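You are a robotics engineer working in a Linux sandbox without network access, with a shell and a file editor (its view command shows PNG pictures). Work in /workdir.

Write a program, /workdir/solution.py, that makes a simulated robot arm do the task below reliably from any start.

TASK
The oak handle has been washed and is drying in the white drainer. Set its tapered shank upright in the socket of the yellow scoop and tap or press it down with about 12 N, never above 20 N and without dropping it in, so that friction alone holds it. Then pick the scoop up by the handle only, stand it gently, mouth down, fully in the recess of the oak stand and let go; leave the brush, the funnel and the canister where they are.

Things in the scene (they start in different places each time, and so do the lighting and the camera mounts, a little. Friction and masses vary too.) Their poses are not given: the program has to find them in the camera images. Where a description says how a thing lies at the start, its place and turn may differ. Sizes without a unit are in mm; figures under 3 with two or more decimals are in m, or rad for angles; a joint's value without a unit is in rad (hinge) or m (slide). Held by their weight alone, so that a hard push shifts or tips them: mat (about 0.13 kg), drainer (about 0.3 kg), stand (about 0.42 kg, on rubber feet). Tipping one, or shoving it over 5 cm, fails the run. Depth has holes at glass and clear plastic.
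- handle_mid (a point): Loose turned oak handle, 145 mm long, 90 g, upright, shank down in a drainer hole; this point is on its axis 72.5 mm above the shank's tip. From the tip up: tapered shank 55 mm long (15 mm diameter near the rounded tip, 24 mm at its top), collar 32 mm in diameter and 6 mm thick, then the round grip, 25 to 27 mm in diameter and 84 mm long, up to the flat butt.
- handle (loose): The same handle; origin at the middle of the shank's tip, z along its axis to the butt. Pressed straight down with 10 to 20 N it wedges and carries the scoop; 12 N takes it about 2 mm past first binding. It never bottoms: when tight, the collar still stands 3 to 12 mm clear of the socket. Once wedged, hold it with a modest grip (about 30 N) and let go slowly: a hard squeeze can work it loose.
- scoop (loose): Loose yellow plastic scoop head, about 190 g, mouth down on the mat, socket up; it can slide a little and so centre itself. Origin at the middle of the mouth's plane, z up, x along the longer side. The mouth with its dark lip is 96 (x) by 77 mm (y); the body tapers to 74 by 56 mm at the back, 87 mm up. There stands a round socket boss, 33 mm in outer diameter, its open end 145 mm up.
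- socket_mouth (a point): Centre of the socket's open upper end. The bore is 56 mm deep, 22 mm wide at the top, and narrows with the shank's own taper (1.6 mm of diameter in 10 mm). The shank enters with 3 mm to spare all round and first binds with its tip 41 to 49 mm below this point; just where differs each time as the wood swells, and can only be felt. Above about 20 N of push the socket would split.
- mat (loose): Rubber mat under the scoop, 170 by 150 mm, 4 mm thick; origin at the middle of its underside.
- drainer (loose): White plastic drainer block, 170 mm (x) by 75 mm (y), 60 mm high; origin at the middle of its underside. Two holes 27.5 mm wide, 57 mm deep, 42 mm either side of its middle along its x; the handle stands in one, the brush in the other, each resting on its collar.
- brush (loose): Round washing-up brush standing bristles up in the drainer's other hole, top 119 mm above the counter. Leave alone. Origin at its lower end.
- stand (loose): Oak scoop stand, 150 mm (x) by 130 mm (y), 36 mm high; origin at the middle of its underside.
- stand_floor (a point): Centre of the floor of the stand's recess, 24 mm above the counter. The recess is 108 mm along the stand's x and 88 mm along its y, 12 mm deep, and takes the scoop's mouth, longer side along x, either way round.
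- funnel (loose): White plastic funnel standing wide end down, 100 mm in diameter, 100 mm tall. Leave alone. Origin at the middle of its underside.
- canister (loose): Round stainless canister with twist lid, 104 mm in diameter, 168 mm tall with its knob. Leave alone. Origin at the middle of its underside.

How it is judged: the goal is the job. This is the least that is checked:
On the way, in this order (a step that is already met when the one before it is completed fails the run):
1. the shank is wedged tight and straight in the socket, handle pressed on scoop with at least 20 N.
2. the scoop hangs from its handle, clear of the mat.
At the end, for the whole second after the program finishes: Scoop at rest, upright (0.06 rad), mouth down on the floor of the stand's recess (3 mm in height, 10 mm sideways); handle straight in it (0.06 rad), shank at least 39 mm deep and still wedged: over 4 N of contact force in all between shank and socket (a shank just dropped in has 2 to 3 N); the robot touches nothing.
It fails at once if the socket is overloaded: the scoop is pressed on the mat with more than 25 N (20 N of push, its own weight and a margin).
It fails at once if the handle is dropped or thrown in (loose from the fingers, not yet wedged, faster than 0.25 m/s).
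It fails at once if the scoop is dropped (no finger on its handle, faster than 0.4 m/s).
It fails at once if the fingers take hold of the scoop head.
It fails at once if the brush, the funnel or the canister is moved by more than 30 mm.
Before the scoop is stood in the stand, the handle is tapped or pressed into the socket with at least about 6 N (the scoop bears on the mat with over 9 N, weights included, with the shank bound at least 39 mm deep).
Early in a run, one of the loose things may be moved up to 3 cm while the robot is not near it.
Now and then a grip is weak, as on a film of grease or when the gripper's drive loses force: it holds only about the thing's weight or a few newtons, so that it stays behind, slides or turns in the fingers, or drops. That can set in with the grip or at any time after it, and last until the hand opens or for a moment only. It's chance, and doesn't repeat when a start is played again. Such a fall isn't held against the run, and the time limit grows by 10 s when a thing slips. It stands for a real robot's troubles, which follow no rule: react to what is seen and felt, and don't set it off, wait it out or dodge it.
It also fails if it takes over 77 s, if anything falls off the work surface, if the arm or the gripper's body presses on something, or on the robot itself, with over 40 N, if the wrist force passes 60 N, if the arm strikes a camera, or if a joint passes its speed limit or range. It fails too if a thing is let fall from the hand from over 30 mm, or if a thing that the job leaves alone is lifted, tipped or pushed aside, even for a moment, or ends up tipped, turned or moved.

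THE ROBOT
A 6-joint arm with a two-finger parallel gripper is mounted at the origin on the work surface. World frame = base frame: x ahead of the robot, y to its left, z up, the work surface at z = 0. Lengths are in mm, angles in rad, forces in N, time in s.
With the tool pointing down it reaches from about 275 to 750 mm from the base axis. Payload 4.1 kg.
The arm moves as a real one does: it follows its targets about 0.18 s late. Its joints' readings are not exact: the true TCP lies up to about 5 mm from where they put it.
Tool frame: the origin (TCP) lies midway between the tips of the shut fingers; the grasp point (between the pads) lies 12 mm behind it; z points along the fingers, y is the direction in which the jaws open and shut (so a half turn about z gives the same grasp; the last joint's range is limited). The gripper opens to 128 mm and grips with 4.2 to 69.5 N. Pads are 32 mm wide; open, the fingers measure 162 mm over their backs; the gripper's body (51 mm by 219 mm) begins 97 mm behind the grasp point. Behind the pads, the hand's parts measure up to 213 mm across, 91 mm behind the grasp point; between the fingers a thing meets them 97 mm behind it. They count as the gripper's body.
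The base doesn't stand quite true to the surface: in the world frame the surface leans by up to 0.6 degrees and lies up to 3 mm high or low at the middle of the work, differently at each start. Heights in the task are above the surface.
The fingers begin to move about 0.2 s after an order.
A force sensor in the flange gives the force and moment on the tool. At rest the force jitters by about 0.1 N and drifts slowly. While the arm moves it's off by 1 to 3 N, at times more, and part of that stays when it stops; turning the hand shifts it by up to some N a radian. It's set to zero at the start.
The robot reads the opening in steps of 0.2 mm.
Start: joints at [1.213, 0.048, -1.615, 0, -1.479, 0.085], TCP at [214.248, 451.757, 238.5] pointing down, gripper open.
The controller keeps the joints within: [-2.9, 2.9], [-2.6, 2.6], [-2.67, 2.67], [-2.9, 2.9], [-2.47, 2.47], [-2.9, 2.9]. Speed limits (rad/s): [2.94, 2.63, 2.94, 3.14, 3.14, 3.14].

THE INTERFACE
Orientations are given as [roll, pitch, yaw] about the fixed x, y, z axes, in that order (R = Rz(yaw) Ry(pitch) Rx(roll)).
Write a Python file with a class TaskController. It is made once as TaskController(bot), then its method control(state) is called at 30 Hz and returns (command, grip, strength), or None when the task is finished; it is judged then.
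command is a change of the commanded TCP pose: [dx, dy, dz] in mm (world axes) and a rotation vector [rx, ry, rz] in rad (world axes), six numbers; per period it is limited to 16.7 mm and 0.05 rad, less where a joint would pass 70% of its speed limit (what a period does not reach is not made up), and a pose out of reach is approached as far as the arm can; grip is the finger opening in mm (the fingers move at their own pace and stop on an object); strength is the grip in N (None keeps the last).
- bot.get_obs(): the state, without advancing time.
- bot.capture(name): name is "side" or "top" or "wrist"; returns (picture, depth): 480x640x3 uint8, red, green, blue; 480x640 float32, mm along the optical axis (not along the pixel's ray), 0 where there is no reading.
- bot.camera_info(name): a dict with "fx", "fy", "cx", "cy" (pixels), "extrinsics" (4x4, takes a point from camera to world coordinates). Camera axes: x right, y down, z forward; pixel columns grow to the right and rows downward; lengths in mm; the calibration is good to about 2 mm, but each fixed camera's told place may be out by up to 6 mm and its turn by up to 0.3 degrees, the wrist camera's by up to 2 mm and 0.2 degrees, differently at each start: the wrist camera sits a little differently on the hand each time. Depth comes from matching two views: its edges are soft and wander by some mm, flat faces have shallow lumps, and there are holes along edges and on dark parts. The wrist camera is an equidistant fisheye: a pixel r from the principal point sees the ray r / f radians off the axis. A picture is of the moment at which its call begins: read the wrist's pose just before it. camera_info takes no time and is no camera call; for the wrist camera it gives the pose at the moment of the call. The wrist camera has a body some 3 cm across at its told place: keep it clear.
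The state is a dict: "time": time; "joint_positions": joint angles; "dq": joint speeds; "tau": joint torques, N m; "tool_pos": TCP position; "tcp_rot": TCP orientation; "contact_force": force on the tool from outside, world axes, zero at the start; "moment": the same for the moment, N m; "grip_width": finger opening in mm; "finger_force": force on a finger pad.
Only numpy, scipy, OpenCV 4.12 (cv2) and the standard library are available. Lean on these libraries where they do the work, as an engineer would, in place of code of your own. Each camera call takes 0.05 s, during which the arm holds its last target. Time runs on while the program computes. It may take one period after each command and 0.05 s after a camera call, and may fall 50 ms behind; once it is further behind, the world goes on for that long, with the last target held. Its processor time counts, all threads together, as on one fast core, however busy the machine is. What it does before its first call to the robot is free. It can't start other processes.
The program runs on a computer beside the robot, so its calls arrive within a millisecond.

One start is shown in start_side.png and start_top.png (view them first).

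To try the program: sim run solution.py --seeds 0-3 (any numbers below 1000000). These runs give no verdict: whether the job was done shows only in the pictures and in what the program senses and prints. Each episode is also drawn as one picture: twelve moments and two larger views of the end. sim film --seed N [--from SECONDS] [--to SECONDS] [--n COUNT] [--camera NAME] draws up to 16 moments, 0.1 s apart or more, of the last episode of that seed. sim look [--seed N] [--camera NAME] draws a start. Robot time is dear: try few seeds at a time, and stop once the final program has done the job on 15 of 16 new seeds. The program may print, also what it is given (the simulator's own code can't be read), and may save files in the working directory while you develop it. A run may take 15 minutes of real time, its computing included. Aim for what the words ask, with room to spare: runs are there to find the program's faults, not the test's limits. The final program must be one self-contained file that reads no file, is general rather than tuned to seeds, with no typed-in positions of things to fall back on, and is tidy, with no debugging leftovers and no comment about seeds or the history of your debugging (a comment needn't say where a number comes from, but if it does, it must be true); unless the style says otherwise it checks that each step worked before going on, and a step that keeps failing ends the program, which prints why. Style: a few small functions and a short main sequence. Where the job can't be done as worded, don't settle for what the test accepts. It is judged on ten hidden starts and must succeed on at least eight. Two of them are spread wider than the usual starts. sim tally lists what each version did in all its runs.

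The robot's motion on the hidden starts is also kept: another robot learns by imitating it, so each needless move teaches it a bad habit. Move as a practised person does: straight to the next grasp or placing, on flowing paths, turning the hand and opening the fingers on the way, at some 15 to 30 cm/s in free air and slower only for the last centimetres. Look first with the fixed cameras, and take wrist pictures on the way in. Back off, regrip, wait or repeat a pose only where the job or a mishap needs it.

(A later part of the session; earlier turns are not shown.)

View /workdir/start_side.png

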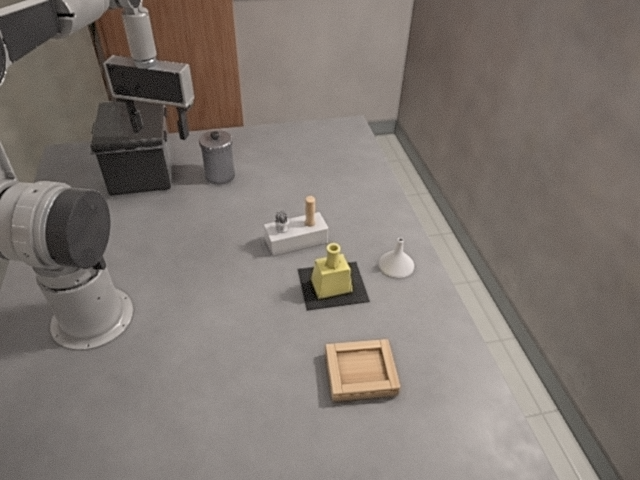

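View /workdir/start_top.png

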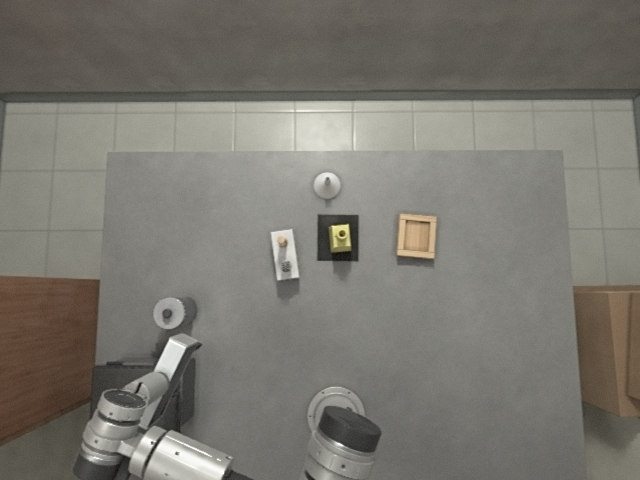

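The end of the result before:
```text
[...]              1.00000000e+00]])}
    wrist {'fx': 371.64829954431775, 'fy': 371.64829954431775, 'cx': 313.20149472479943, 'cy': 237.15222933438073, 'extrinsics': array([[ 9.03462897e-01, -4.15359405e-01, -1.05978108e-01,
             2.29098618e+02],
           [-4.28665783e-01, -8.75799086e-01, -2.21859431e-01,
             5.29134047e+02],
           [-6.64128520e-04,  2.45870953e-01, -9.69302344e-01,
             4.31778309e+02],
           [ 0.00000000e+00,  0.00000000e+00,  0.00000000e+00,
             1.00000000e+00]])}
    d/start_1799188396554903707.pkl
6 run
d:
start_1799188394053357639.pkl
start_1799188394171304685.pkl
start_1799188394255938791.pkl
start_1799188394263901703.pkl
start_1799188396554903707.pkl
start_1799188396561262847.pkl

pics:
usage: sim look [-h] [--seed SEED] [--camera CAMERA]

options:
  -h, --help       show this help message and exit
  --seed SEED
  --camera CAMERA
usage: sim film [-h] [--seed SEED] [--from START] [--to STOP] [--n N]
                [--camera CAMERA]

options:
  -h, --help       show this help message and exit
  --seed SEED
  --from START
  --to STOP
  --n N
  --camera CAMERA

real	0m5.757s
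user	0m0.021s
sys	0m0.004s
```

```bash
cd /workdir; cat > v.py <<'E'
import numpy as np,cv2,pickle,glob
fs=sorted(glob.glob('d/start*'))
O=[pickle.load(open(f,'rb')) for f in fs]
cv2.imwrite('a.png',np.vstack([np.hstack([o['top'][1][...,::-1] for o in O[i:i+3]]) for i in (0,3)]))
def cloud(c,d):
    v,u=np.mgrid[:480,:640]
    p=np.stack([(u-c['cx'])/c['fx']*d,(v-c['cy'])/c['fy']*d,d],-1)
    E=c['extrinsics'];return p@E[:3,:3].T+E[:3,3]
rows=[]
o=O[0]
for n,sl in(('top',np.s_[150:310,240:480]),('side',np.s_[170:410,150:510])):
    c,im,d=o[n];P=cloud(c,d)
    z=cv2.applyColorMap(np.clip((P[...,2]+10)*1.5,0,255).astype('u1'),cv2.COLORMAP_TURBO);z[d==0]=0
    rows.append(np.hstack([cv2.resize(a[sl],(840,560),interpolation=0) for a in (im[...,::-1],z)]))
cv2.imwrite('b.png',np.vstack(rows))
cv2.imwrite('c.png',np.hstack([o['wrist'][1][...,::-1],cv2.applyColorMap(np.clip(o['wrist'][2]/2,0,255).astype('u1'),cv2.COLORMAP_TURBO)]))
E
python3 v.py
```

View /workdir/a.png

View /workdir/b.png

View /workdir/c.png

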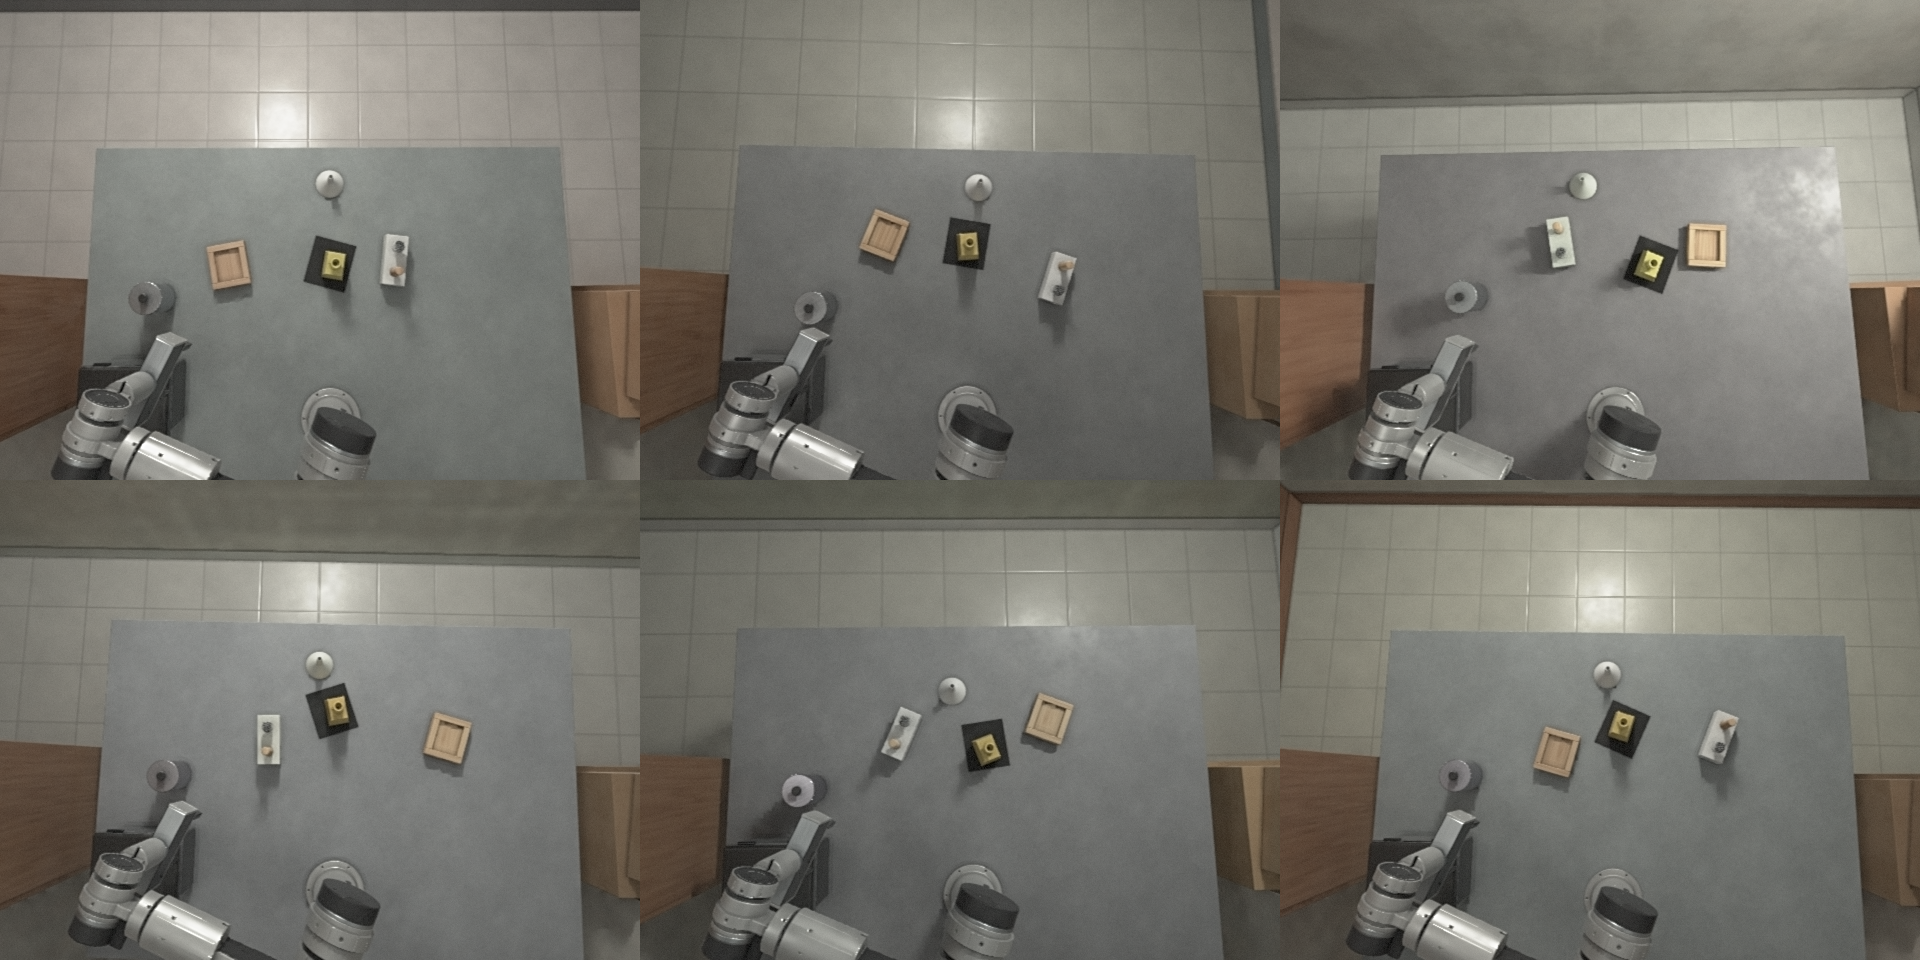

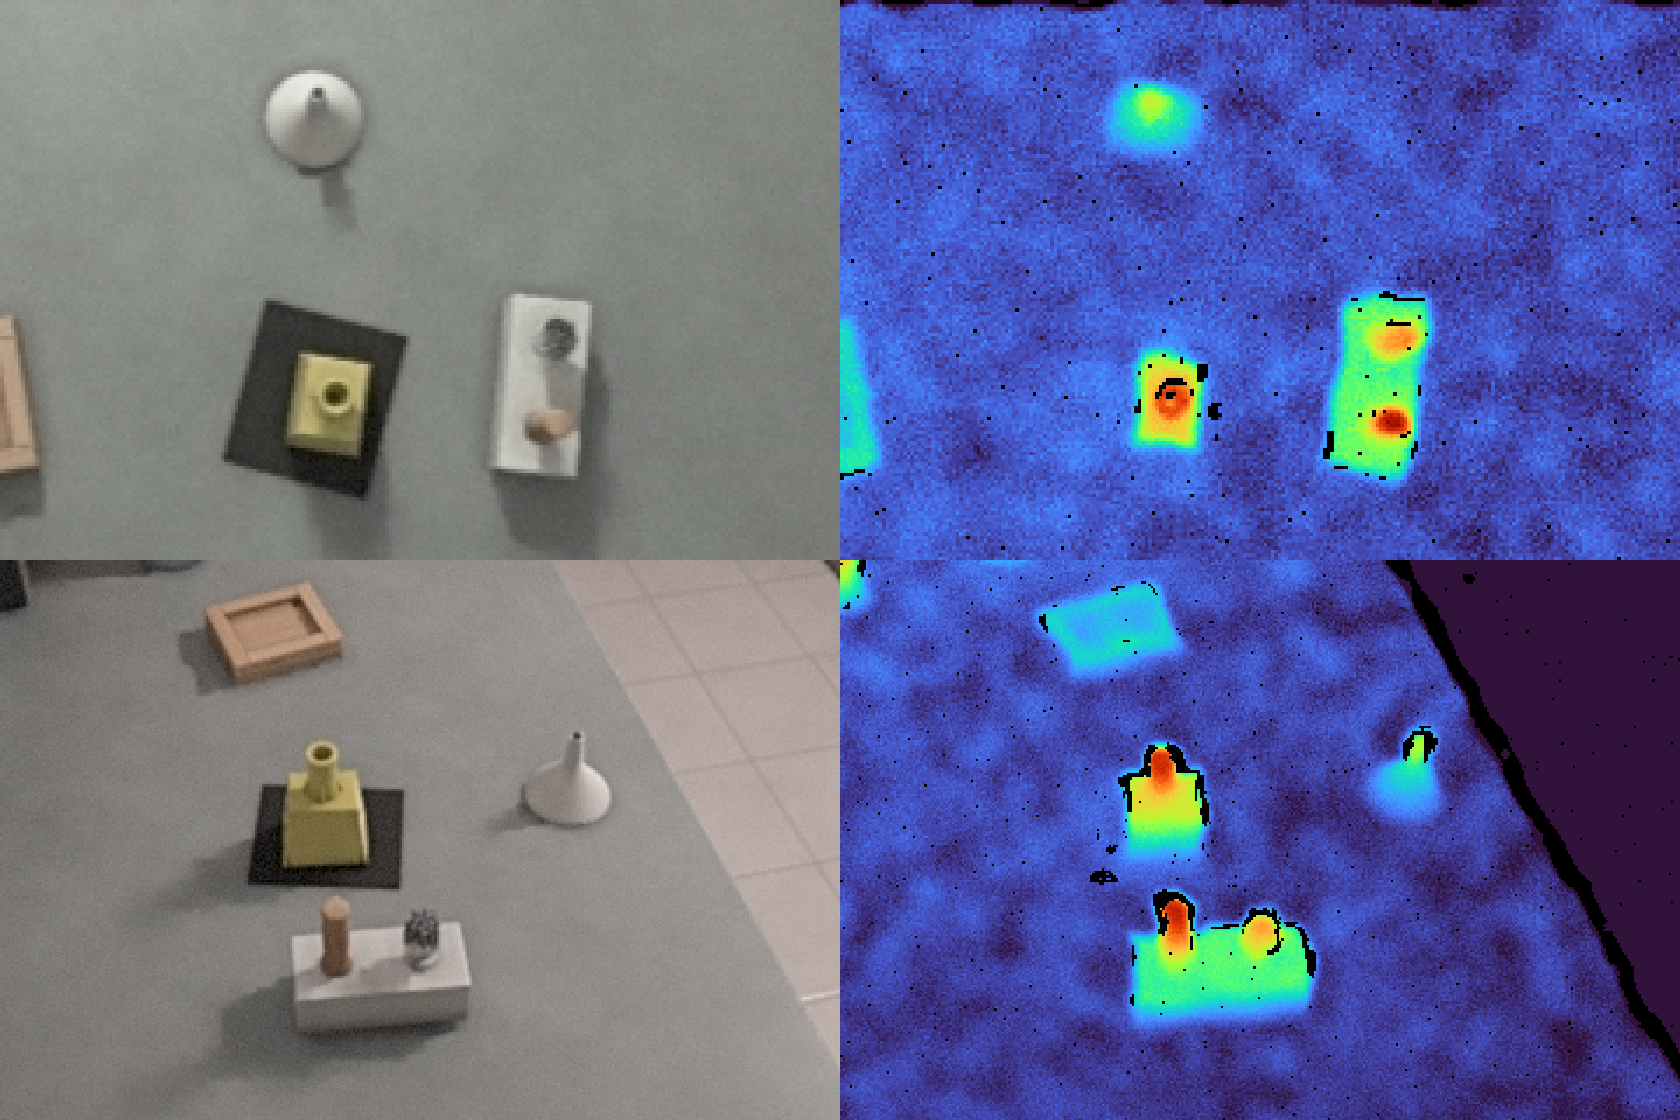

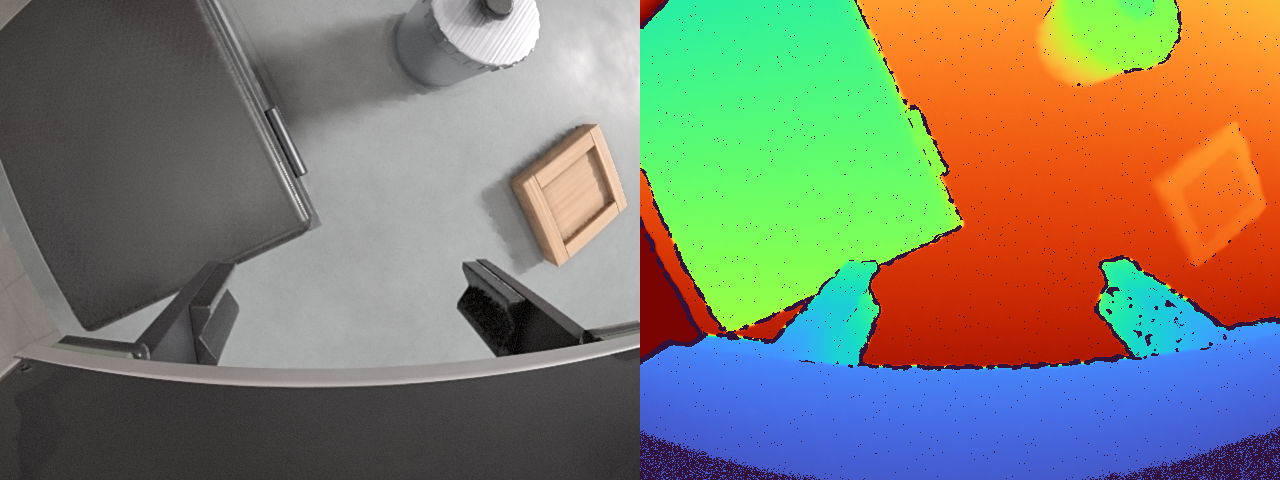

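```bash
cd /workdir; cat > v2.py <<'E'
exec(open('v.py').read().split('rows=[]')[0])
np.set_printoptions(precision=1,suppress=True,linewidth=200)
for o in O:
  for n in ('top','side'):
    c,im,d=o[n];P=cloud(c,d);h=cv2.cvtColor(cv2.blur(im,(3,3)),cv2.COLOR_RGB2HSV)
    m=(h[...,1]>60)&(h[...,2]>60)&(d>0)&(np.hypot(P[...,0],P[...,1])<900)&(P[...,2]>-20)
    k,l,s,_=cv2.connectedComponentsWithStats(m.astype('u1'))
    for i in range(1,k):
        if s[i,4]>15: print(n,s[i,4],np.median(P[l==i],0),np.percentile(P[l==i][:,2],95).round(),np.percentile(h[l==i],[5,50,95],axis=0).T.ravel())
  print()
E
python3 v2.py
```

```text
top 1544 [518.1 349.6  38.3] 49.0 [ 14.  15.  16.  63.  78.  91. 109. 167. 182.]
top 579 [514.9  -8.9  75.3] 129.0 [ 25.   25.   26.   72.9  93.  118.   68.9 131.  189. ]
top 56 [ 489.1 -210.2  128.5] 153.0 [ 15.   15.   16.   62.   68.   85.8  88.8 145.5 171.2]
side 254 [ 87.5 890.8 344.5] 456.0 [ 10.   10.   11.  114.3 130.  138.3  72.7  81.   87. ]
side 50 [ 58.6 887.9 425.5] 449.0 [ 10.   10.   11.   90.7 124.  134.1  65.   76.   86. ]
side 18 [214.8 860.3 378.3] 398.0 [ 10.   11.   11.   74.  111.5 114.2  86.8  90.5 103. ]
side 17 [222.7 685.2 369.9] 415.0 [  9.   10.   11.   69.4 107.  120.   77.   82.   89.6]
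side 83 [143.9 486.1 449.6] 454.0 [ 9.  10.  11.  63.  71.  79.9 61.  65.  71.9]
side 119 [378.7 593.5 156.4] 167.0 [  8.   10.   11.   64.8  81.  102.4  65.9  79.   89.1]
side 1682 [510.5 334.5  32.9] 43.0 [ 12.   13.   13.   68.   88.  111.9  95.  167.  187. ]
side 1413 [510.  -38.5  70.1] 132.0 [ 22.  23.  23.  79. 120. 136.  82. 119. 185.]
side 311 [ 484.9 -226.6  112.1] 143.0 [ 12.   12.   13.   68.   99.  114.5  83.5  97.  174.5]

top 1591 [618.5 299.6  33.3] 44.0 [ 15.  16.  17.  65.  83.  96.  87. 154. 169.]
top 498 [578.   10.9  87.6] 132.0 [ 22.   23.   23.   80.  100.  128.   68.  115.5 173.1]
top 57 [ 519.6 -314.1  123. ] 142.0 [ 16.   16.   17.   62.   70.   81.2 104.6 133.  164.2]
top 73 [ 83.3 895.  139.3] 160.0 [ 13.   13.   14.   96.   99.  103.4  76.   78.   81. ]
top 177 [ 69.9 894.  216.2] 243.0 [ 13.  13.  14.  99. 101. 110.  66.  81.  85.]
side 18 [186.6 478.7 580.7] 588.0 [11.  12.  13.  62.9 74.5 96.6 61.9 70.5 80.4]
side 17 [218.  849.2 449.6] 487.0 [ 11.   11.   12.   66.  100.  117.2 106.  112.  130.2]
side 111 [110.2 882.7 403.5] 459.0 [ 11.   12.   12.  117.  124.  128.  106.5 111.  114. ]
side 18 [ 61.5 887.8 404.4] 416.0 [ 11.   12.   12.  122.7 125.  138.3  82.  107.  111.2]
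side 84 [ 72.1 891.9 304.8] 324.0 [ 11.   12.   12.  113.3 122.  132.   93.6 110.  114. ]
side 171 [162.8 476.1 453.9] 457.0 [ 10.   11.   12.   63.   72.  102.   68.   84.   93.5]
side 28 [253.  738.7 328.5] 402.0 [ 11.   12.   12.   89.3 113.5 125.7 102.  106.  108.7]
side 76 [282.8 434.6 449.4] 454.0 [ 10.  11.  11.  61.  65.  71.  98. 100. 104.]
side 89 [344.2 511.6 148.3] 153.0 [ 10.   11.   11.   62.4  78.   96.6  70.8  91.  105.6]
side 66 [396.8 511.1 146.7] 152.0 [ 10.   10.   11.   62.2  69.   73.   85.5  99.  105. ]
side 1792 [614.6 295.5  29.1] 41.0 [ 13.   14.   14.   69.   97.  120.   84.6 192.  212. ]
side 1484 [587.2 -13.1  63.6] 129.0 [ 19.  20.  21.  87. 123. 140.  81. 155. 204.]
side 298 [ 518.9 -322.8   97.8] 142.0 [ 13.   14.   14.   69.   91.  111.1 113.  128.  207. ]

top 24 [636.8 192.5 143.8] 151.0 [ 18.   19.   20.   62.1  64.5  68.  168.1 192.  208.5]
top 1581 [ 574.1 -320.    30.3] 42.0 [ 16.  18.  19.  62.  76.  95.  98. 212. 230.]
top 549 [ 504.2 -109.1   89.4] 129.0 [ 26.   27.   28.   74.   94.  125.6  70.4 130.  227. ]
top 18 [118.2 862.3  28.4] 93.0 [11.8 12.5 13.1 65.  70.  73.4 62.  66.  67. ]
side 476 [ 87.  889.2 363.2] 431.0 [ 10.   10.   11.   92.8 118.  125.   96.8 113.  126. ]
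side 30 [217.5 854.7 314.8] 364.0 [ 10.   10.   11.   90.  107.5 114.  126.5 129.  132.6]
side 40 [293.8 442.1 444.7] 451.0 [  9.    9.   10.   62.   72.   82.1 109.  117.  130. ]
side 22 [230.5 821.3  96.8] 202.0 [ 10.   11.   11.   93.  100.  110.  120.2 132.5 138. ]
side 27 [207.1 647.8 187.6] 201.0 [ 8.   9.   9.  69.3 76.  92.3 61.3 67.  80.7]
side 38 [204.4 589.9 180.3] 198.0 [  8.    9.   10.   62.7  70.5  83.   61.   71.5 102. ]
side 16 [201.6 865.1   3.5] 23.0 [ 10.   10.   11.   96.8 106.  110.  115.5 120.  129.8]
side 179 [646.6 176.7  98. ] 138.0 [ 14.  15.  16.  63.  77.  83. 172. 202. 216.]
side 1783 [ 513.9 -152.9   64.2] 128.0 [ 24.  25.  25.  85. 111. 119.  95. 207. 225.]
side 4331 [ 578.6 -348.6   26.5] 37.0 [ 14.  15.  15.  67.  84.  98. 144. 215. 229.]

top 564 [612.7   3.6  74.9] 122.0 [ 21.   22.   22.   80.  100.  127.9  67.2 117.5 189. ]
top 1547 [ 529.6 -388.2   26.3] 37.0 [ 16.   17.   18.   63.   76.   89.  108.3 171.  184. ]
top 38 [466.3 227.8 129.3] 143.0 [ 17.   18.   20.   61.9  65.   77.2  93.8 160.  186.2]
top 285 [ 73.2 893.6  98.2] 142.0 [13. 13. 14. 80. 85. 88. 66. 77. 81.]
top 362 [ 70.3 894.1 304.3] 345.0 [13. 13. 14. 86. 91. 95. 69. 84. 87.]
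top 37 [ 58.  897.  168.4] 187.0 [12.  13.  13.  78.8 84.  88.  69.  81.  82.2]
side 18 [221.  789.9 476.9] 518.0 [ 11.   11.   12.   65.7  92.  107.2  81.8  87.5  99.3]
side 171 [107.3 886.8 385. ] 435.0 [ 11.   12.   12.   99.5 106.  116.   75.   92.   96. ]
side 311 [ 84.4 888.7 332.7] 376.0 [ 11.   12.   12.   71.5 106.  112.   71.5  92.   95. ]
side 64 [153.3 492.5 441.7] 446.0 [10.  11.  12.  62.1 70.5 83.7 61.  64.  74. ]
side 26 [302.3 621.2 367.2] 413.0 [ 10.2  11.   12.   61.5  90.  106.5  93.   96.  100.5]
side 120 [373.7 590.8 135.5] 154.0 [  8.   10.   12.   63.   77.  108.1  63.   78.   93. ]
side 179 [472.  232.2  89.7] 131.0 [ 14.   15.   15.1  63.   83.   99.  109.  142.  189. ]
side 1474 [613.9 -20.3  58. ] 123.0 [ 19.   20.   20.   92.  120.  137.   87.7 143.  187. ]
side 4570 [ 530.5 -395.3   20.9] 31.0 [ 14.  15.  16.  68.  81. 107.  87. 181. 193.]

top 1229 [ 591.  -276.9   20.9] 32.0 [ 17.   18.   19.   62.   69.   81.   97.4 163.  173. ]
top 559 [487.3 -48.1  76.1] 118.0 [ 22.   23.   24.   77.   97.  123.3  67.  114.  168.1]
side 22 [210.  863.1 496. ] 519.0 [ 11.   12.   12.   84.  101.5 107.  115.  118.  120. ]
side 29 [213.6 842.6 474.5] 553.0 [ 11.   12.   12.   69.4 101.  107.  113.4 117.  120.6]
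side 846 [ 81.4 887.7 378. ] 486.0 [ 11.  12.  12. 100. 113. 120.  97. 110. 116.]
side 51 [226.3 789.7 356.6] 442.0 [ 11.   12.   12.   70.5 108.  113.5 113.  116.  125.5]
side 36 [233.  708.6 125.4] 271.0 [ 11.   11.   12.  102.2 110.5 117.   66.  105.5 109. ]
side 27 [195.5 760.   82.2] 146.0 [  9.   11.   11.   63.6  76.  109.4  71.6 105.  110. ]
side 16 [199.6 865.    4.6] 17.0 [ 10.   11.   11.   62.5  90.  107.2 100.  101.5 109. ]
side 31 [339.1 568.4 154.8] 162.0 [ 6.5  8.   8.  61.5 70.  76.  66.  85.  97.5]
side 166 [506.3 249.4 105.1] 144.0 [ 14.   15.   15.   63.   78.   83.  119.  165.  195.8]
side 1706 [486.5 -73.6  69. ] 138.0 [ 20.   21.   21.   90.  116.5 133.   93.2 188.  210. ]
side 3579 [ 592.  -289.    30.5] 40.0 [ 14.  15.  16.  66.  78.  95. 108. 198. 210.]

top 540 [580.4 -17.8  82.3] 128.0 [ 22.  23.  23.  76.  98. 127.  68. 121. 181.]
top 65 [ 588.1 -369.9  110.8] 150.0 [ 15.   16.   17.   62.2  75.   94.   81.   99.  163. ]
top 1483 [489.3 203.7  31. ] 40.0 [ 16.   16.   17.   62.   79.   89.9 104.  153.  170. ]
side 604 [ 85.2 887.6 393. ] 460.0 [ 10.  11.  11.  68. 106. 114.  64.  94.  98.]
side 18 [276.  753.7 120.2] 194.0 [ 10.8  11.   11.1  92.7 109.  118.   91.   94.   98.2]
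side 47 [377.5 514.7 159.5] 163.0 [ 6.   7.   8.  61.3 66.  70.  67.  76.  81. ]
side 1856 [489.  192.1  33.1] 42.0 [ 13.   14.   14.   67.   85.  106.   78.8 160.  177. ]
side 1361 [585.9 -45.3  67.2] 133.0 [ 19.  20.  21.  79. 112. 127.  77. 109. 183.]
side 312 [ 591.1 -387.   120.7] 151.0 [ 13.   13.   14.   65.   83.5  92.   83.   95.  175. ]
```

```bash
cd /workdir; cat > v3.py <<'E'
exec(open('v.py').read().split('rows=[]')[0])
np.set_printoptions(precision=1,suppress=True,linewidth=200)
for o in O:
  for n in ('top','side'):
    c,im,d=o[n];P=cloud(c,d)
    area=(d>0)&(np.hypot(P[...,0],P[...,1])<830)&(P[...,0]>200)
    t=area&(abs(P[...,2])<15);g=np.median(im[t],0)
    im=np.clip(im*(g.mean()/g),0,255).astype('u1')
    h=cv2.cvtColor(cv2.blur(im,(3,3)),cv2.COLOR_RGB2HSV)
    m=(h[...,1]>42)&(h[...,2]>60)&area&(P[...,2]>10)&(P[...,2]<200)
    k,l,s,_=cv2.connectedComponentsWithStats(m.astype('u1'))
    for i in range(1,k):
        if s[i,4]>15: print(n,g,s[i,4],np.median(P[l==i],0),np.percentile(P[l==i][:,2],95).round(),np.percentile(h[l==i],[5,50,95],axis=0).T.ravel())
  print()
E
python3 v3.py
cat > fly.py <<'E'
import numpy as np, pickle, cv2
from scipy.spatial.transform import Rotation as Rot
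class TaskController:
    def __init__(s, bot):
        s.bot=bot; s.g=s.run(); s.pics=[]; s.log=[]
    def control(s, st):
        s.st=st; s.log.append(st)
        return next(s.g,None)
    def cap(s,n='wrist'):
        s.pics.append((s.bot.get_obs(),s.bot.camera_info(n))+tuple(s.bot.capture(n)))
    def go(s,p,yaw,T,grip,every=0.4):
        a=s.c.copy(); b=np.r_[p,0,0,yaw]; t0=s.st['time']; last=t0
        while True:
            u=min(1,(s.st['time']-t0+1/30)/T); n=a+(b-a)*u**3*(10-15*u+6*u*u); d=n-s.c
            d*=min(1,16/max(1e-9,np.linalg.norm(d[:3])),.048/max(1e-9,abs(d[5]))); s.c+=d
            s.log[-1]['cmd']=s.c.copy()
            yield d,grip,30
            if u>=1: break
            if s.st['time']-last>every: s.cap(); last=s.st['time']; s.st=s.bot.get_obs()
    def run(s):
        s.c=np.r_[s.st['tool_pos'],0,0,s.st['tcp_rot'][2]]
        yield from s.go([487,-217,200],0,4,60)
        yield from s.go([487,-217,175],0,1.3,60)
        yield from s.go([487,-217,275],0,1,0)
        yield from s.go([513,-18,275],0,2,26)
        yield from s.go([513,-18,275],0,.5,26)
        yield from s.go([513,-18,210],0,1,26)
        yield from s.go([516,346,210],0,2.5,26)
        yield from s.go([516,346,210],0,.5,26)
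        pickle.dump((s.pics,s.log),open('d/fly.pkl','wb'))
E
sim run fly.py --seeds 0
python3 -c "
import pickle,numpy as np,cv2
p,l=pickle.load(open('d/fly.pkl','rb'));print(len(p))
ims=[cv2.putText(x[2][...,::-1].copy(),str(i),(10,460),0,1,(0,255,255),2)[60:] for i,x in enumerate(p)]
ims=[ims[i] for i in (4,5,6,8,10,12,14,15,17,19,22,23)]
cv2.imwrite('a.png',np.vstack([np.hstack(ims[i:i+3]) for i in range(0,12,3)]))
np.set_printoptions(precision=2,suppress=True,linewidth=200)
for s in l[::6]: print(round(s['time'],2),s.get('cmd',np.zeros(6))[:3],s['tool_pos'],s['contact_force'],s['grip_width'],s['finger_force'])
"
```

View /workdir/a.png

```text
top [122. 125. 121.] 1781 [520.7 350.   37.2] 49.0 [ 12.  13.  13.  50.  74.  89. 103. 165. 182.]
top [122. 125. 121.] 578 [514.9  -8.1  75.3] 129.0 [ 23.   23.   24.   71.   92.  118.   68.8 131.  190. ]
top [122. 125. 121.] 98 [ 491.3 -212.2  120. ] 151.0 [ 12.   13.   14.   44.9  61.   82.3  90.8 144.5 174. ]
side [128. 125. 122.] 131 [378.7 586.9 156.2] 165.0 [ 8.   9.  11.  45.5 70.  90.  64.  77.  86. ]
side [128. 125. 122.] 1711 [511.3 338.8  32.8] 43.0 [ 12.  13.  14.  54.  80. 105.  93. 162. 182.]
side [128. 125. 122.] 1372 [509.2 -38.5  71.6] 132.0 [ 23.  24.  25.  76. 115. 131.  85. 116. 180.]
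side [128. 125. 122.] 335 [ 485.  -226.5  109.2] 143.0 [ 12.   13.   13.   47.   88.  106.3  81.   96.  170. ]

top [103. 104. 100.] 1699 [623.  301.2  32.9] 44.0 [ 13.   14.   15.   51.9  77.   91.   88.9 152.  167. ]
top [103. 104. 100.] 492 [577.8  10.9  88.3] 133.0 [ 21.   22.   22.   76.   97.  123.4  67.  115.5 171.4]
top [103. 104. 100.] 89 [ 519.7 -316.4  114.7] 139.0 [ 13.   14.   15.   45.4  59.   76.  102.8 136.  164. ]
side [136. 129. 125.] 89 [343.7 511.6 148.2] 153.0 [  9.4  11.   12.   45.4  63.   82.6  68.4  87.  101.6]
side [136. 129. 125.] 72 [395.3 510.1 147. ] 151.0 [  9.6  11.   11.5  43.   53.   58.   80.5  93.  100. ]
side [136. 129. 125.] 1656 [618.4 298.2  29.8] 41.0 [ 15.  15.  16.  55.  84. 109.  90. 186. 202.]
side [136. 129. 125.] 1425 [587.2 -13.5  66.5] 130.0 [ 22.   22.   23.   75.2 112.  130.8  94.2 148.  195. ]
side [136. 129. 125.] 300 [ 518.9 -322.7   97.7] 142.0 [ 14.  15.  16.  52.  77.  99. 107. 122. 197.]

top [135. 134. 130.] 55 [634.7 191.5 130.8] 147.0 [ 17.   19.   21.   44.   52.   60.3 142.4 185.  206.9]
top [135. 134. 130.] 1696 [ 574.5 -323.1   29.8] 42.0 [ 16.  17.  19.  50.  69.  89. 104. 208. 226.]
top [135. 134. 130.] 543 [ 504.2 -109.1   89.6] 130.0 [ 27.   28.   29.   68.1  87.  121.9  72.  128.  223. ]
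side [146. 139. 138.] 21 [207.  646.5 187.3] 194.0 [ 9. 10. 11. 57. 63. 73. 61. 65. 77.]
side [146. 139. 138.] 34 [205.6 575.5 181. ] 197.0 [ 9.  10.  12.  46.6 55.  73.  61.  69.5 98. ]
side [146. 139. 138.] 29 [393.5 502.4 141.4] 145.0 [ 10.4  11.   12.6  43.   46.   49.6  87.4 101.  107. ]
side [146. 139. 138.] 197 [646.8 176.3  94.9] 138.0 [ 17.   18.   20.   46.8  65.   73.  164.  193.  207.2]
side [146. 139. 138.] 1617 [ 512.9 -152.8   69.9] 129.0 [ 27.  28.  29.  76. 104. 112. 143. 200. 217.]
side [146. 139. 138.] 4162 [ 579.3 -347.2   26.9] 37.0 [ 16.   17.   18.   58.   75.   90.  148.1 208.  221. ]

top [126. 127. 125.] 550 [612.2   4.3  76.7] 123.0 [ 20.   21.   21.   81.  100.  128.5  70.  119.  189. ]
top [126. 127. 125.] 1754 [ 531.1 -390.3   25.8] 36.0 [ 15.  16.  17.  53.  74.  87. 105. 169. 184.]
top [126. 127. 125.] 66 [468.1 228.3 110.4] 143.0 [ 16.   17.   19.   45.   61.   75.8  95.5 153.5 185.8]
side [138. 135. 135.] 195 [380.5 574.  138.9] 151.0 [ 7.   9.  12.  44.7 60.  88.6 63.7 77.  89. ]
side [138. 135. 135.] 215 [472.8 231.8  85.4] 130.0 [ 15.   16.   18.   48.7  75.   96.  107.  143.  183.6]
side [138. 135. 135.] 1426 [614.8 -19.6  60.9] 124.0 [ 20.  21.  21.  89. 118. 135.  98. 142. 184.]
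side [138. 135. 135.] 4383 [ 532.5 -391.2   21.5] 31.0 [ 15.  16.  17.  63.  78. 104.  95. 179. 190.]

top [111. 112. 110.] 1593 [ 593.3 -277.1   22. ] 33.0 [ 16.   16.   17.   50.   66.   78.4  95.6 163.  176.4]
top [111. 112. 110.] 549 [487.  -46.9  77. ] 118.0 [ 21.   22.   23.   77.   97.  124.8  68.4 116.  168.6]
top [111. 112. 110.] 46 [508.5 254.7 122.6] 144.0 [ 16.   17.   18.   45.   51.5  57.8 102.5 153.5 167. ]
side [143. 138. 137.] 19 [201.5 654.9 173. ] 197.0 [  9.9  11.   12.   43.   47.   62.2  62.9  89.  104. ]
side [143. 138. 137.] 58 [335.2 557.  154.8] 162.0 [  5.    7.    9.   43.9  54.   68.   64.   90.5 105. ]
side [143. 138. 137.] 18 [389.8 566.3 149.8] 156.0 [  4.    5.    6.1  43.   45.   48.   95.8 101.  105. ]
side [143. 138. 137.] 197 [506.3 250.1 100.7] 148.0 [ 15.8  16.   17.   45.   68.   76.  117.6 160.  189. ]
side [143. 138. 137.] 1688 [485.6 -73.5  70.3] 138.0 [ 22.   23.   23.   80.  111.  129.   95.4 184.  204. ]
side [143. 138. 137.] 3657 [ 593.7 -286.8   30.6] 40.0 [ 15.   17.   17.   55.   70.   88.  108.8 192.  204. ]

top [116. 119. 115.] 535 [580.5 -17.9  82.9] 128.0 [ 20.   21.   21.   76.   97.  127.3  68.  121.  182.3]
top [116. 119. 115.] 92 [ 587.8 -369.7  105.1] 149.0 [ 12.   14.   14.   43.   65.   93.5  81.5 110.  163.4]
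top [116. 119. 115.] 1638 [492.8 204.1  30.7] 40.0 [ 13.  14.  14.  53.  76.  87. 104. 153. 171.]
side [124. 121. 119.] 78 [377.4 514.6 159. ] 165.0 [ 4.   7.   8.  45.  55.  62.  64.8 75.  84. ]
side [124. 121. 119.] 1947 [490.7 193.   32.8] 42.0 [ 14.  14.  15.  52.  78. 100.  76. 156. 173.]
side [124. 121. 119.] 1346 [585.7 -44.9  68.5] 133.0 [ 21.  22.  22.  71. 105. 122.  79. 106. 179.]
side [124. 121. 119.] 355 [ 591.5 -386.7  117.9] 150.0 [ 13.  14.  15.  48.  73.  85.  82.  94. 171.]

seed 0: ran (14.42 s, 0.08 s of it while the program computed)
  peaks (forces smoothed over 0.04 s; joint_speed as a share of its limit): {'wrist_N': 1.62, 'joint_speed': 0.34}
seed 0 drawn, picture: /workdir/pics/film_7_0.png
1 run
28
0.0 [214.06 451.3  237.99] [214.05 451.31 237.99] [0. 0. 0.] 128.466 0.0
0.2 [214.55 450.1  237.93] [214.04 451.29 237.98] [-0.45 -0.02 -0.42] 128.466 0.0
0.4 [216.98 444.13 237.59] [214.5  450.3  238.28] [-0.39  0.19  0.49] 95.16 0.0
0.65 [224.41 425.94 236.55] [218.16 441.95 237.75] [-0.33  1.52  0.36] 60.573 0.0
0.85 [237.73 393.35 234.7 ] [224.96 425.26 236.86] [ 0.44 -0.48  0.21] 60.024 0.0
1.1 [252.74 356.58 232.61] [238.15 394.16 235.34] [ 0.72  0.69 -0.48] 60.024 0.0
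1.35 [276.49 298.44 229.3 ] [257.88 345.46 232.6 ] [ 1.51 -0.23 -1.82] 60.024 0.0
1.55 [298.74 243.96 226.21] [277.   300.65 230.12] [2.13 0.87 0.15] 60.024 0.0
1.8 [328.81 170.34 222.02] [304.83 231.08 226.55] [ 2.82 -1.44 -0.58] 60.024 0.0
2.0 [354.79 106.71 218.4 ] [329.2  172.6  223.22] [ 4.41 -1.95  0.15] 60.024 0.0
2.25 [386.3   29.57 214.02] [359.36  95.25 218.88] [ 5.27 -2.18  0.99] 60.024 0.0
2.45 [410.   -28.47 210.72] [385.37  32.51 215.7 ] [ 5.81 -2.34 -0.65] 60.024 0.0
2.7 [436.28 -92.82 207.06] [412.71 -37.2  210.66] [ 6.01 -2.08 -1.73] 60.024 0.0
2.9 [ 453.74 -135.55  204.63] [435.15 -91.5  208.48] [ 8.25 -6.65  0.54] 60.024 0.0
3.15 [ 470.3  -176.12  202.32] [ 454.97 -142.03  204.62] [ 7.74 -5.77 -1.05] 60.024 0.0
3.35 [ 480.8  -201.81  200.86] [ 469.09 -175.53  203.18] [ 7.35 -8.4   0.34] 60.024 0.0
3.6 [ 485.18 -212.53  200.25] [ 480.1  -199.68  201.46] [ 7.04 -6.99 -1.38] 60.024 0.0
3.85 [ 486.94 -216.84  200.01] [ 485.98 -212.88  200.74] [ 8.06 -7.64  0.13] 60.024 0.0
4.05 [ 487.   -217.    199.97] [ 486.86 -215.61  200.67] [ 7.66 -6.98 -0.33] 60.024 0.0
4.25 [ 487.   -217.    198.45] [ 487.16 -216.18  200.78] [ 7.92 -6.8   0.05] 60.024 0.0
4.45 [ 487.   -217.    192.18] [ 487.55 -216.51  199.46] [ 8.11 -6.79 -0.39] 60.024 0.0
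4.7 [ 487.   -217.    185.11] [ 487.29 -216.51  192.78] [ 7.55 -7.48  0.54] 60.024 0.0
4.95 [ 487.   -217.    177.76] [ 486.94 -216.44  183.66] [ 8.21 -7.01 -0.44] 60.024 0.0
5.15 [ 487.   -217.    175.23] [ 487.14 -216.51  178.55] [ 6.91 -7.75 -0.5 ] 60.024 0.0
5.4 [ 487.   -217.    175.27] [ 487.1  -216.5   175.69] [ 7.62 -7.08 -0.3 ] 60.024 0.0
5.6 [ 487.   -217.    187.18] [ 487.09 -216.49  175.83] [ 7.7  -7.85 -0.25] 57.645 0.0
5.85 [ 487.   -217.    228.12] [ 486.46 -216.29  194.41] [ 7.9  -7.54 -0.82] 9.15 0.0
6.05 [ 487.   -217.    260.82] [ 487.41 -216.63  228.76] [ 7.77 -7.37  0.01] 0.549 0.0
6.3 [ 487.   -217.    274.96] [ 489.39 -217.37  267.67] [ 7.3  -8.01  0.85] 0.549 0.0
6.5 [ 487.07 -216.47  275.  ] [ 487.31 -216.6   274.49] [ 7.73 -7.22  0.03] 0.549 0.0
6.7 [ 487.92 -209.94  275.  ] [ 486.56 -216.04  274.49] [ 8.25 -7.45 -0.08] 13.542 0.0
6.95 [ 490.96 -186.71  275.  ] [ 488.37 -206.15  274.96] [ 7.37 -7.96  0.54] 25.986 0.0
7.15 [ 494.88 -156.67  275.  ] [ 490.97 -185.39  275.41] [ 8.24 -7.36  1.07] 25.986 0.0
7.4 [ 500.81 -111.29  275.  ] [ 496.06 -148.21  275.84] [ 7.56 -8.25  1.13] 25.986 0.0
7.6 [505.48 -75.52 275.  ] [ 501.06 -110.44  275.68] [ 8.1  -7.16 -0.92] 25.986 0.0
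7.85 [510.08 -40.39 275.  ] [506.48 -68.5  275.86] [ 8.69 -7.76  0.28] 25.986 0.0
8.05 [512.2  -24.14 275.  ] [509.83 -40.2  275.73] [ 7.96 -6.19 -0.94] 25.986 0.0
8.3 [512.99 -18.07 275.  ] [512.6  -22.84 275.43] [ 8.31 -7.65 -0.06] 25.986 0.0
8.5 [513. -18. 275.] [513.13 -18.49 275.42] [ 8.26 -7.31 -0.06] 25.986 0.0
8.7 [513. -18. 275.] [513.2  -18.12 275.46] [ 8.07 -7.63 -0.11] 25.986 0.0
8.95 [513.   -18.   274.83] [513.26 -17.78 275.51] [ 7.46 -7.49  0.04] 25.986 0.0
9.15 [513.   -18.   267.08] [513.52 -17.62 275.42] [ 7.9  -7.73  0.39] 25.986 0.0
9.4 [513.   -18.   240.47] [513.75 -17.58 263.01] [ 7.41 -7.68  0.79] 25.986 0.0
9.6 [513.   -18.   219.22] [513.27 -17.6  241.02] [ 9.33 -8.37  1.72] 25.986 0.0
9.85 [513.   -18.   210.02] [511.97 -17.7  216.06] [ 8.12 -7.26  0.33] 25.986 0.0
10.05 [513.   -17.49 210.  ] [513.35 -17.61 211.51] [ 7.43 -7.46 -0.09] 25.986 0.0
10.25 [513.06 -11.01 210.  ] [513.66 -16.73 211.06] [ 7.2  -7.7   0.53] 25.986 0.0
10.5 [513.26  13.57 210.  ] [513.35  -7.33 210.46] [ 8.08 -8.38  0.58] 25.986 0.0
10.7 [513.54  47.94 210.  ] [513.23  15.17 210.41] [ 9.2  -8.55  1.23] 25.986 0.0
10.95 [514.02 106.02 210.  ] [513.94  57.42 210.68] [ 9.28 -9.79 -0.47] 25.986 0.0
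11.15 [514.46 159.45 210.  ] [514.62 107.49 210.86] [ 6.89 -7.52 -1.16] 25.986 0.0
11.4 [515.01 226.24 210.  ] [514.64 170.14 210.67] [ 7.96 -9.51 -0.98] 25.986 0.0
11.6 [515.47 281.98 210.  ] [515.41 227.4  210.93] [ 7.   -7.37  0.21] 25.986 0.0
11.85 [515.76 316.72 210.  ] [515.18 281.98 210.29] [ 7.1  -8.63  0.61] 25.986 0.0
12.1 [515.95 339.94 210.  ] [515.82 323.5  209.92] [ 7.79 -6.9  -0.74] 25.986 0.0
12.3 [516.   345.66 210.  ] [516.01 338.77 210.4 ] [ 7.32 -6.72 -0.58] 25.986 0.0
12.55 [516. 346. 210.] [516.19 345.58 210.58] [ 8.26 -7.36  0.1 ] 25.986 0.0
12.75 [516. 346. 210.] [516.1  345.91 210.81] [ 7.88 -7.59  0.16] 25.986 0.0
13.0 [516. 346. 210.] [516.18 346.37 210.63] [ 8.52 -7.68 -0.18] 25.986 0.0
```

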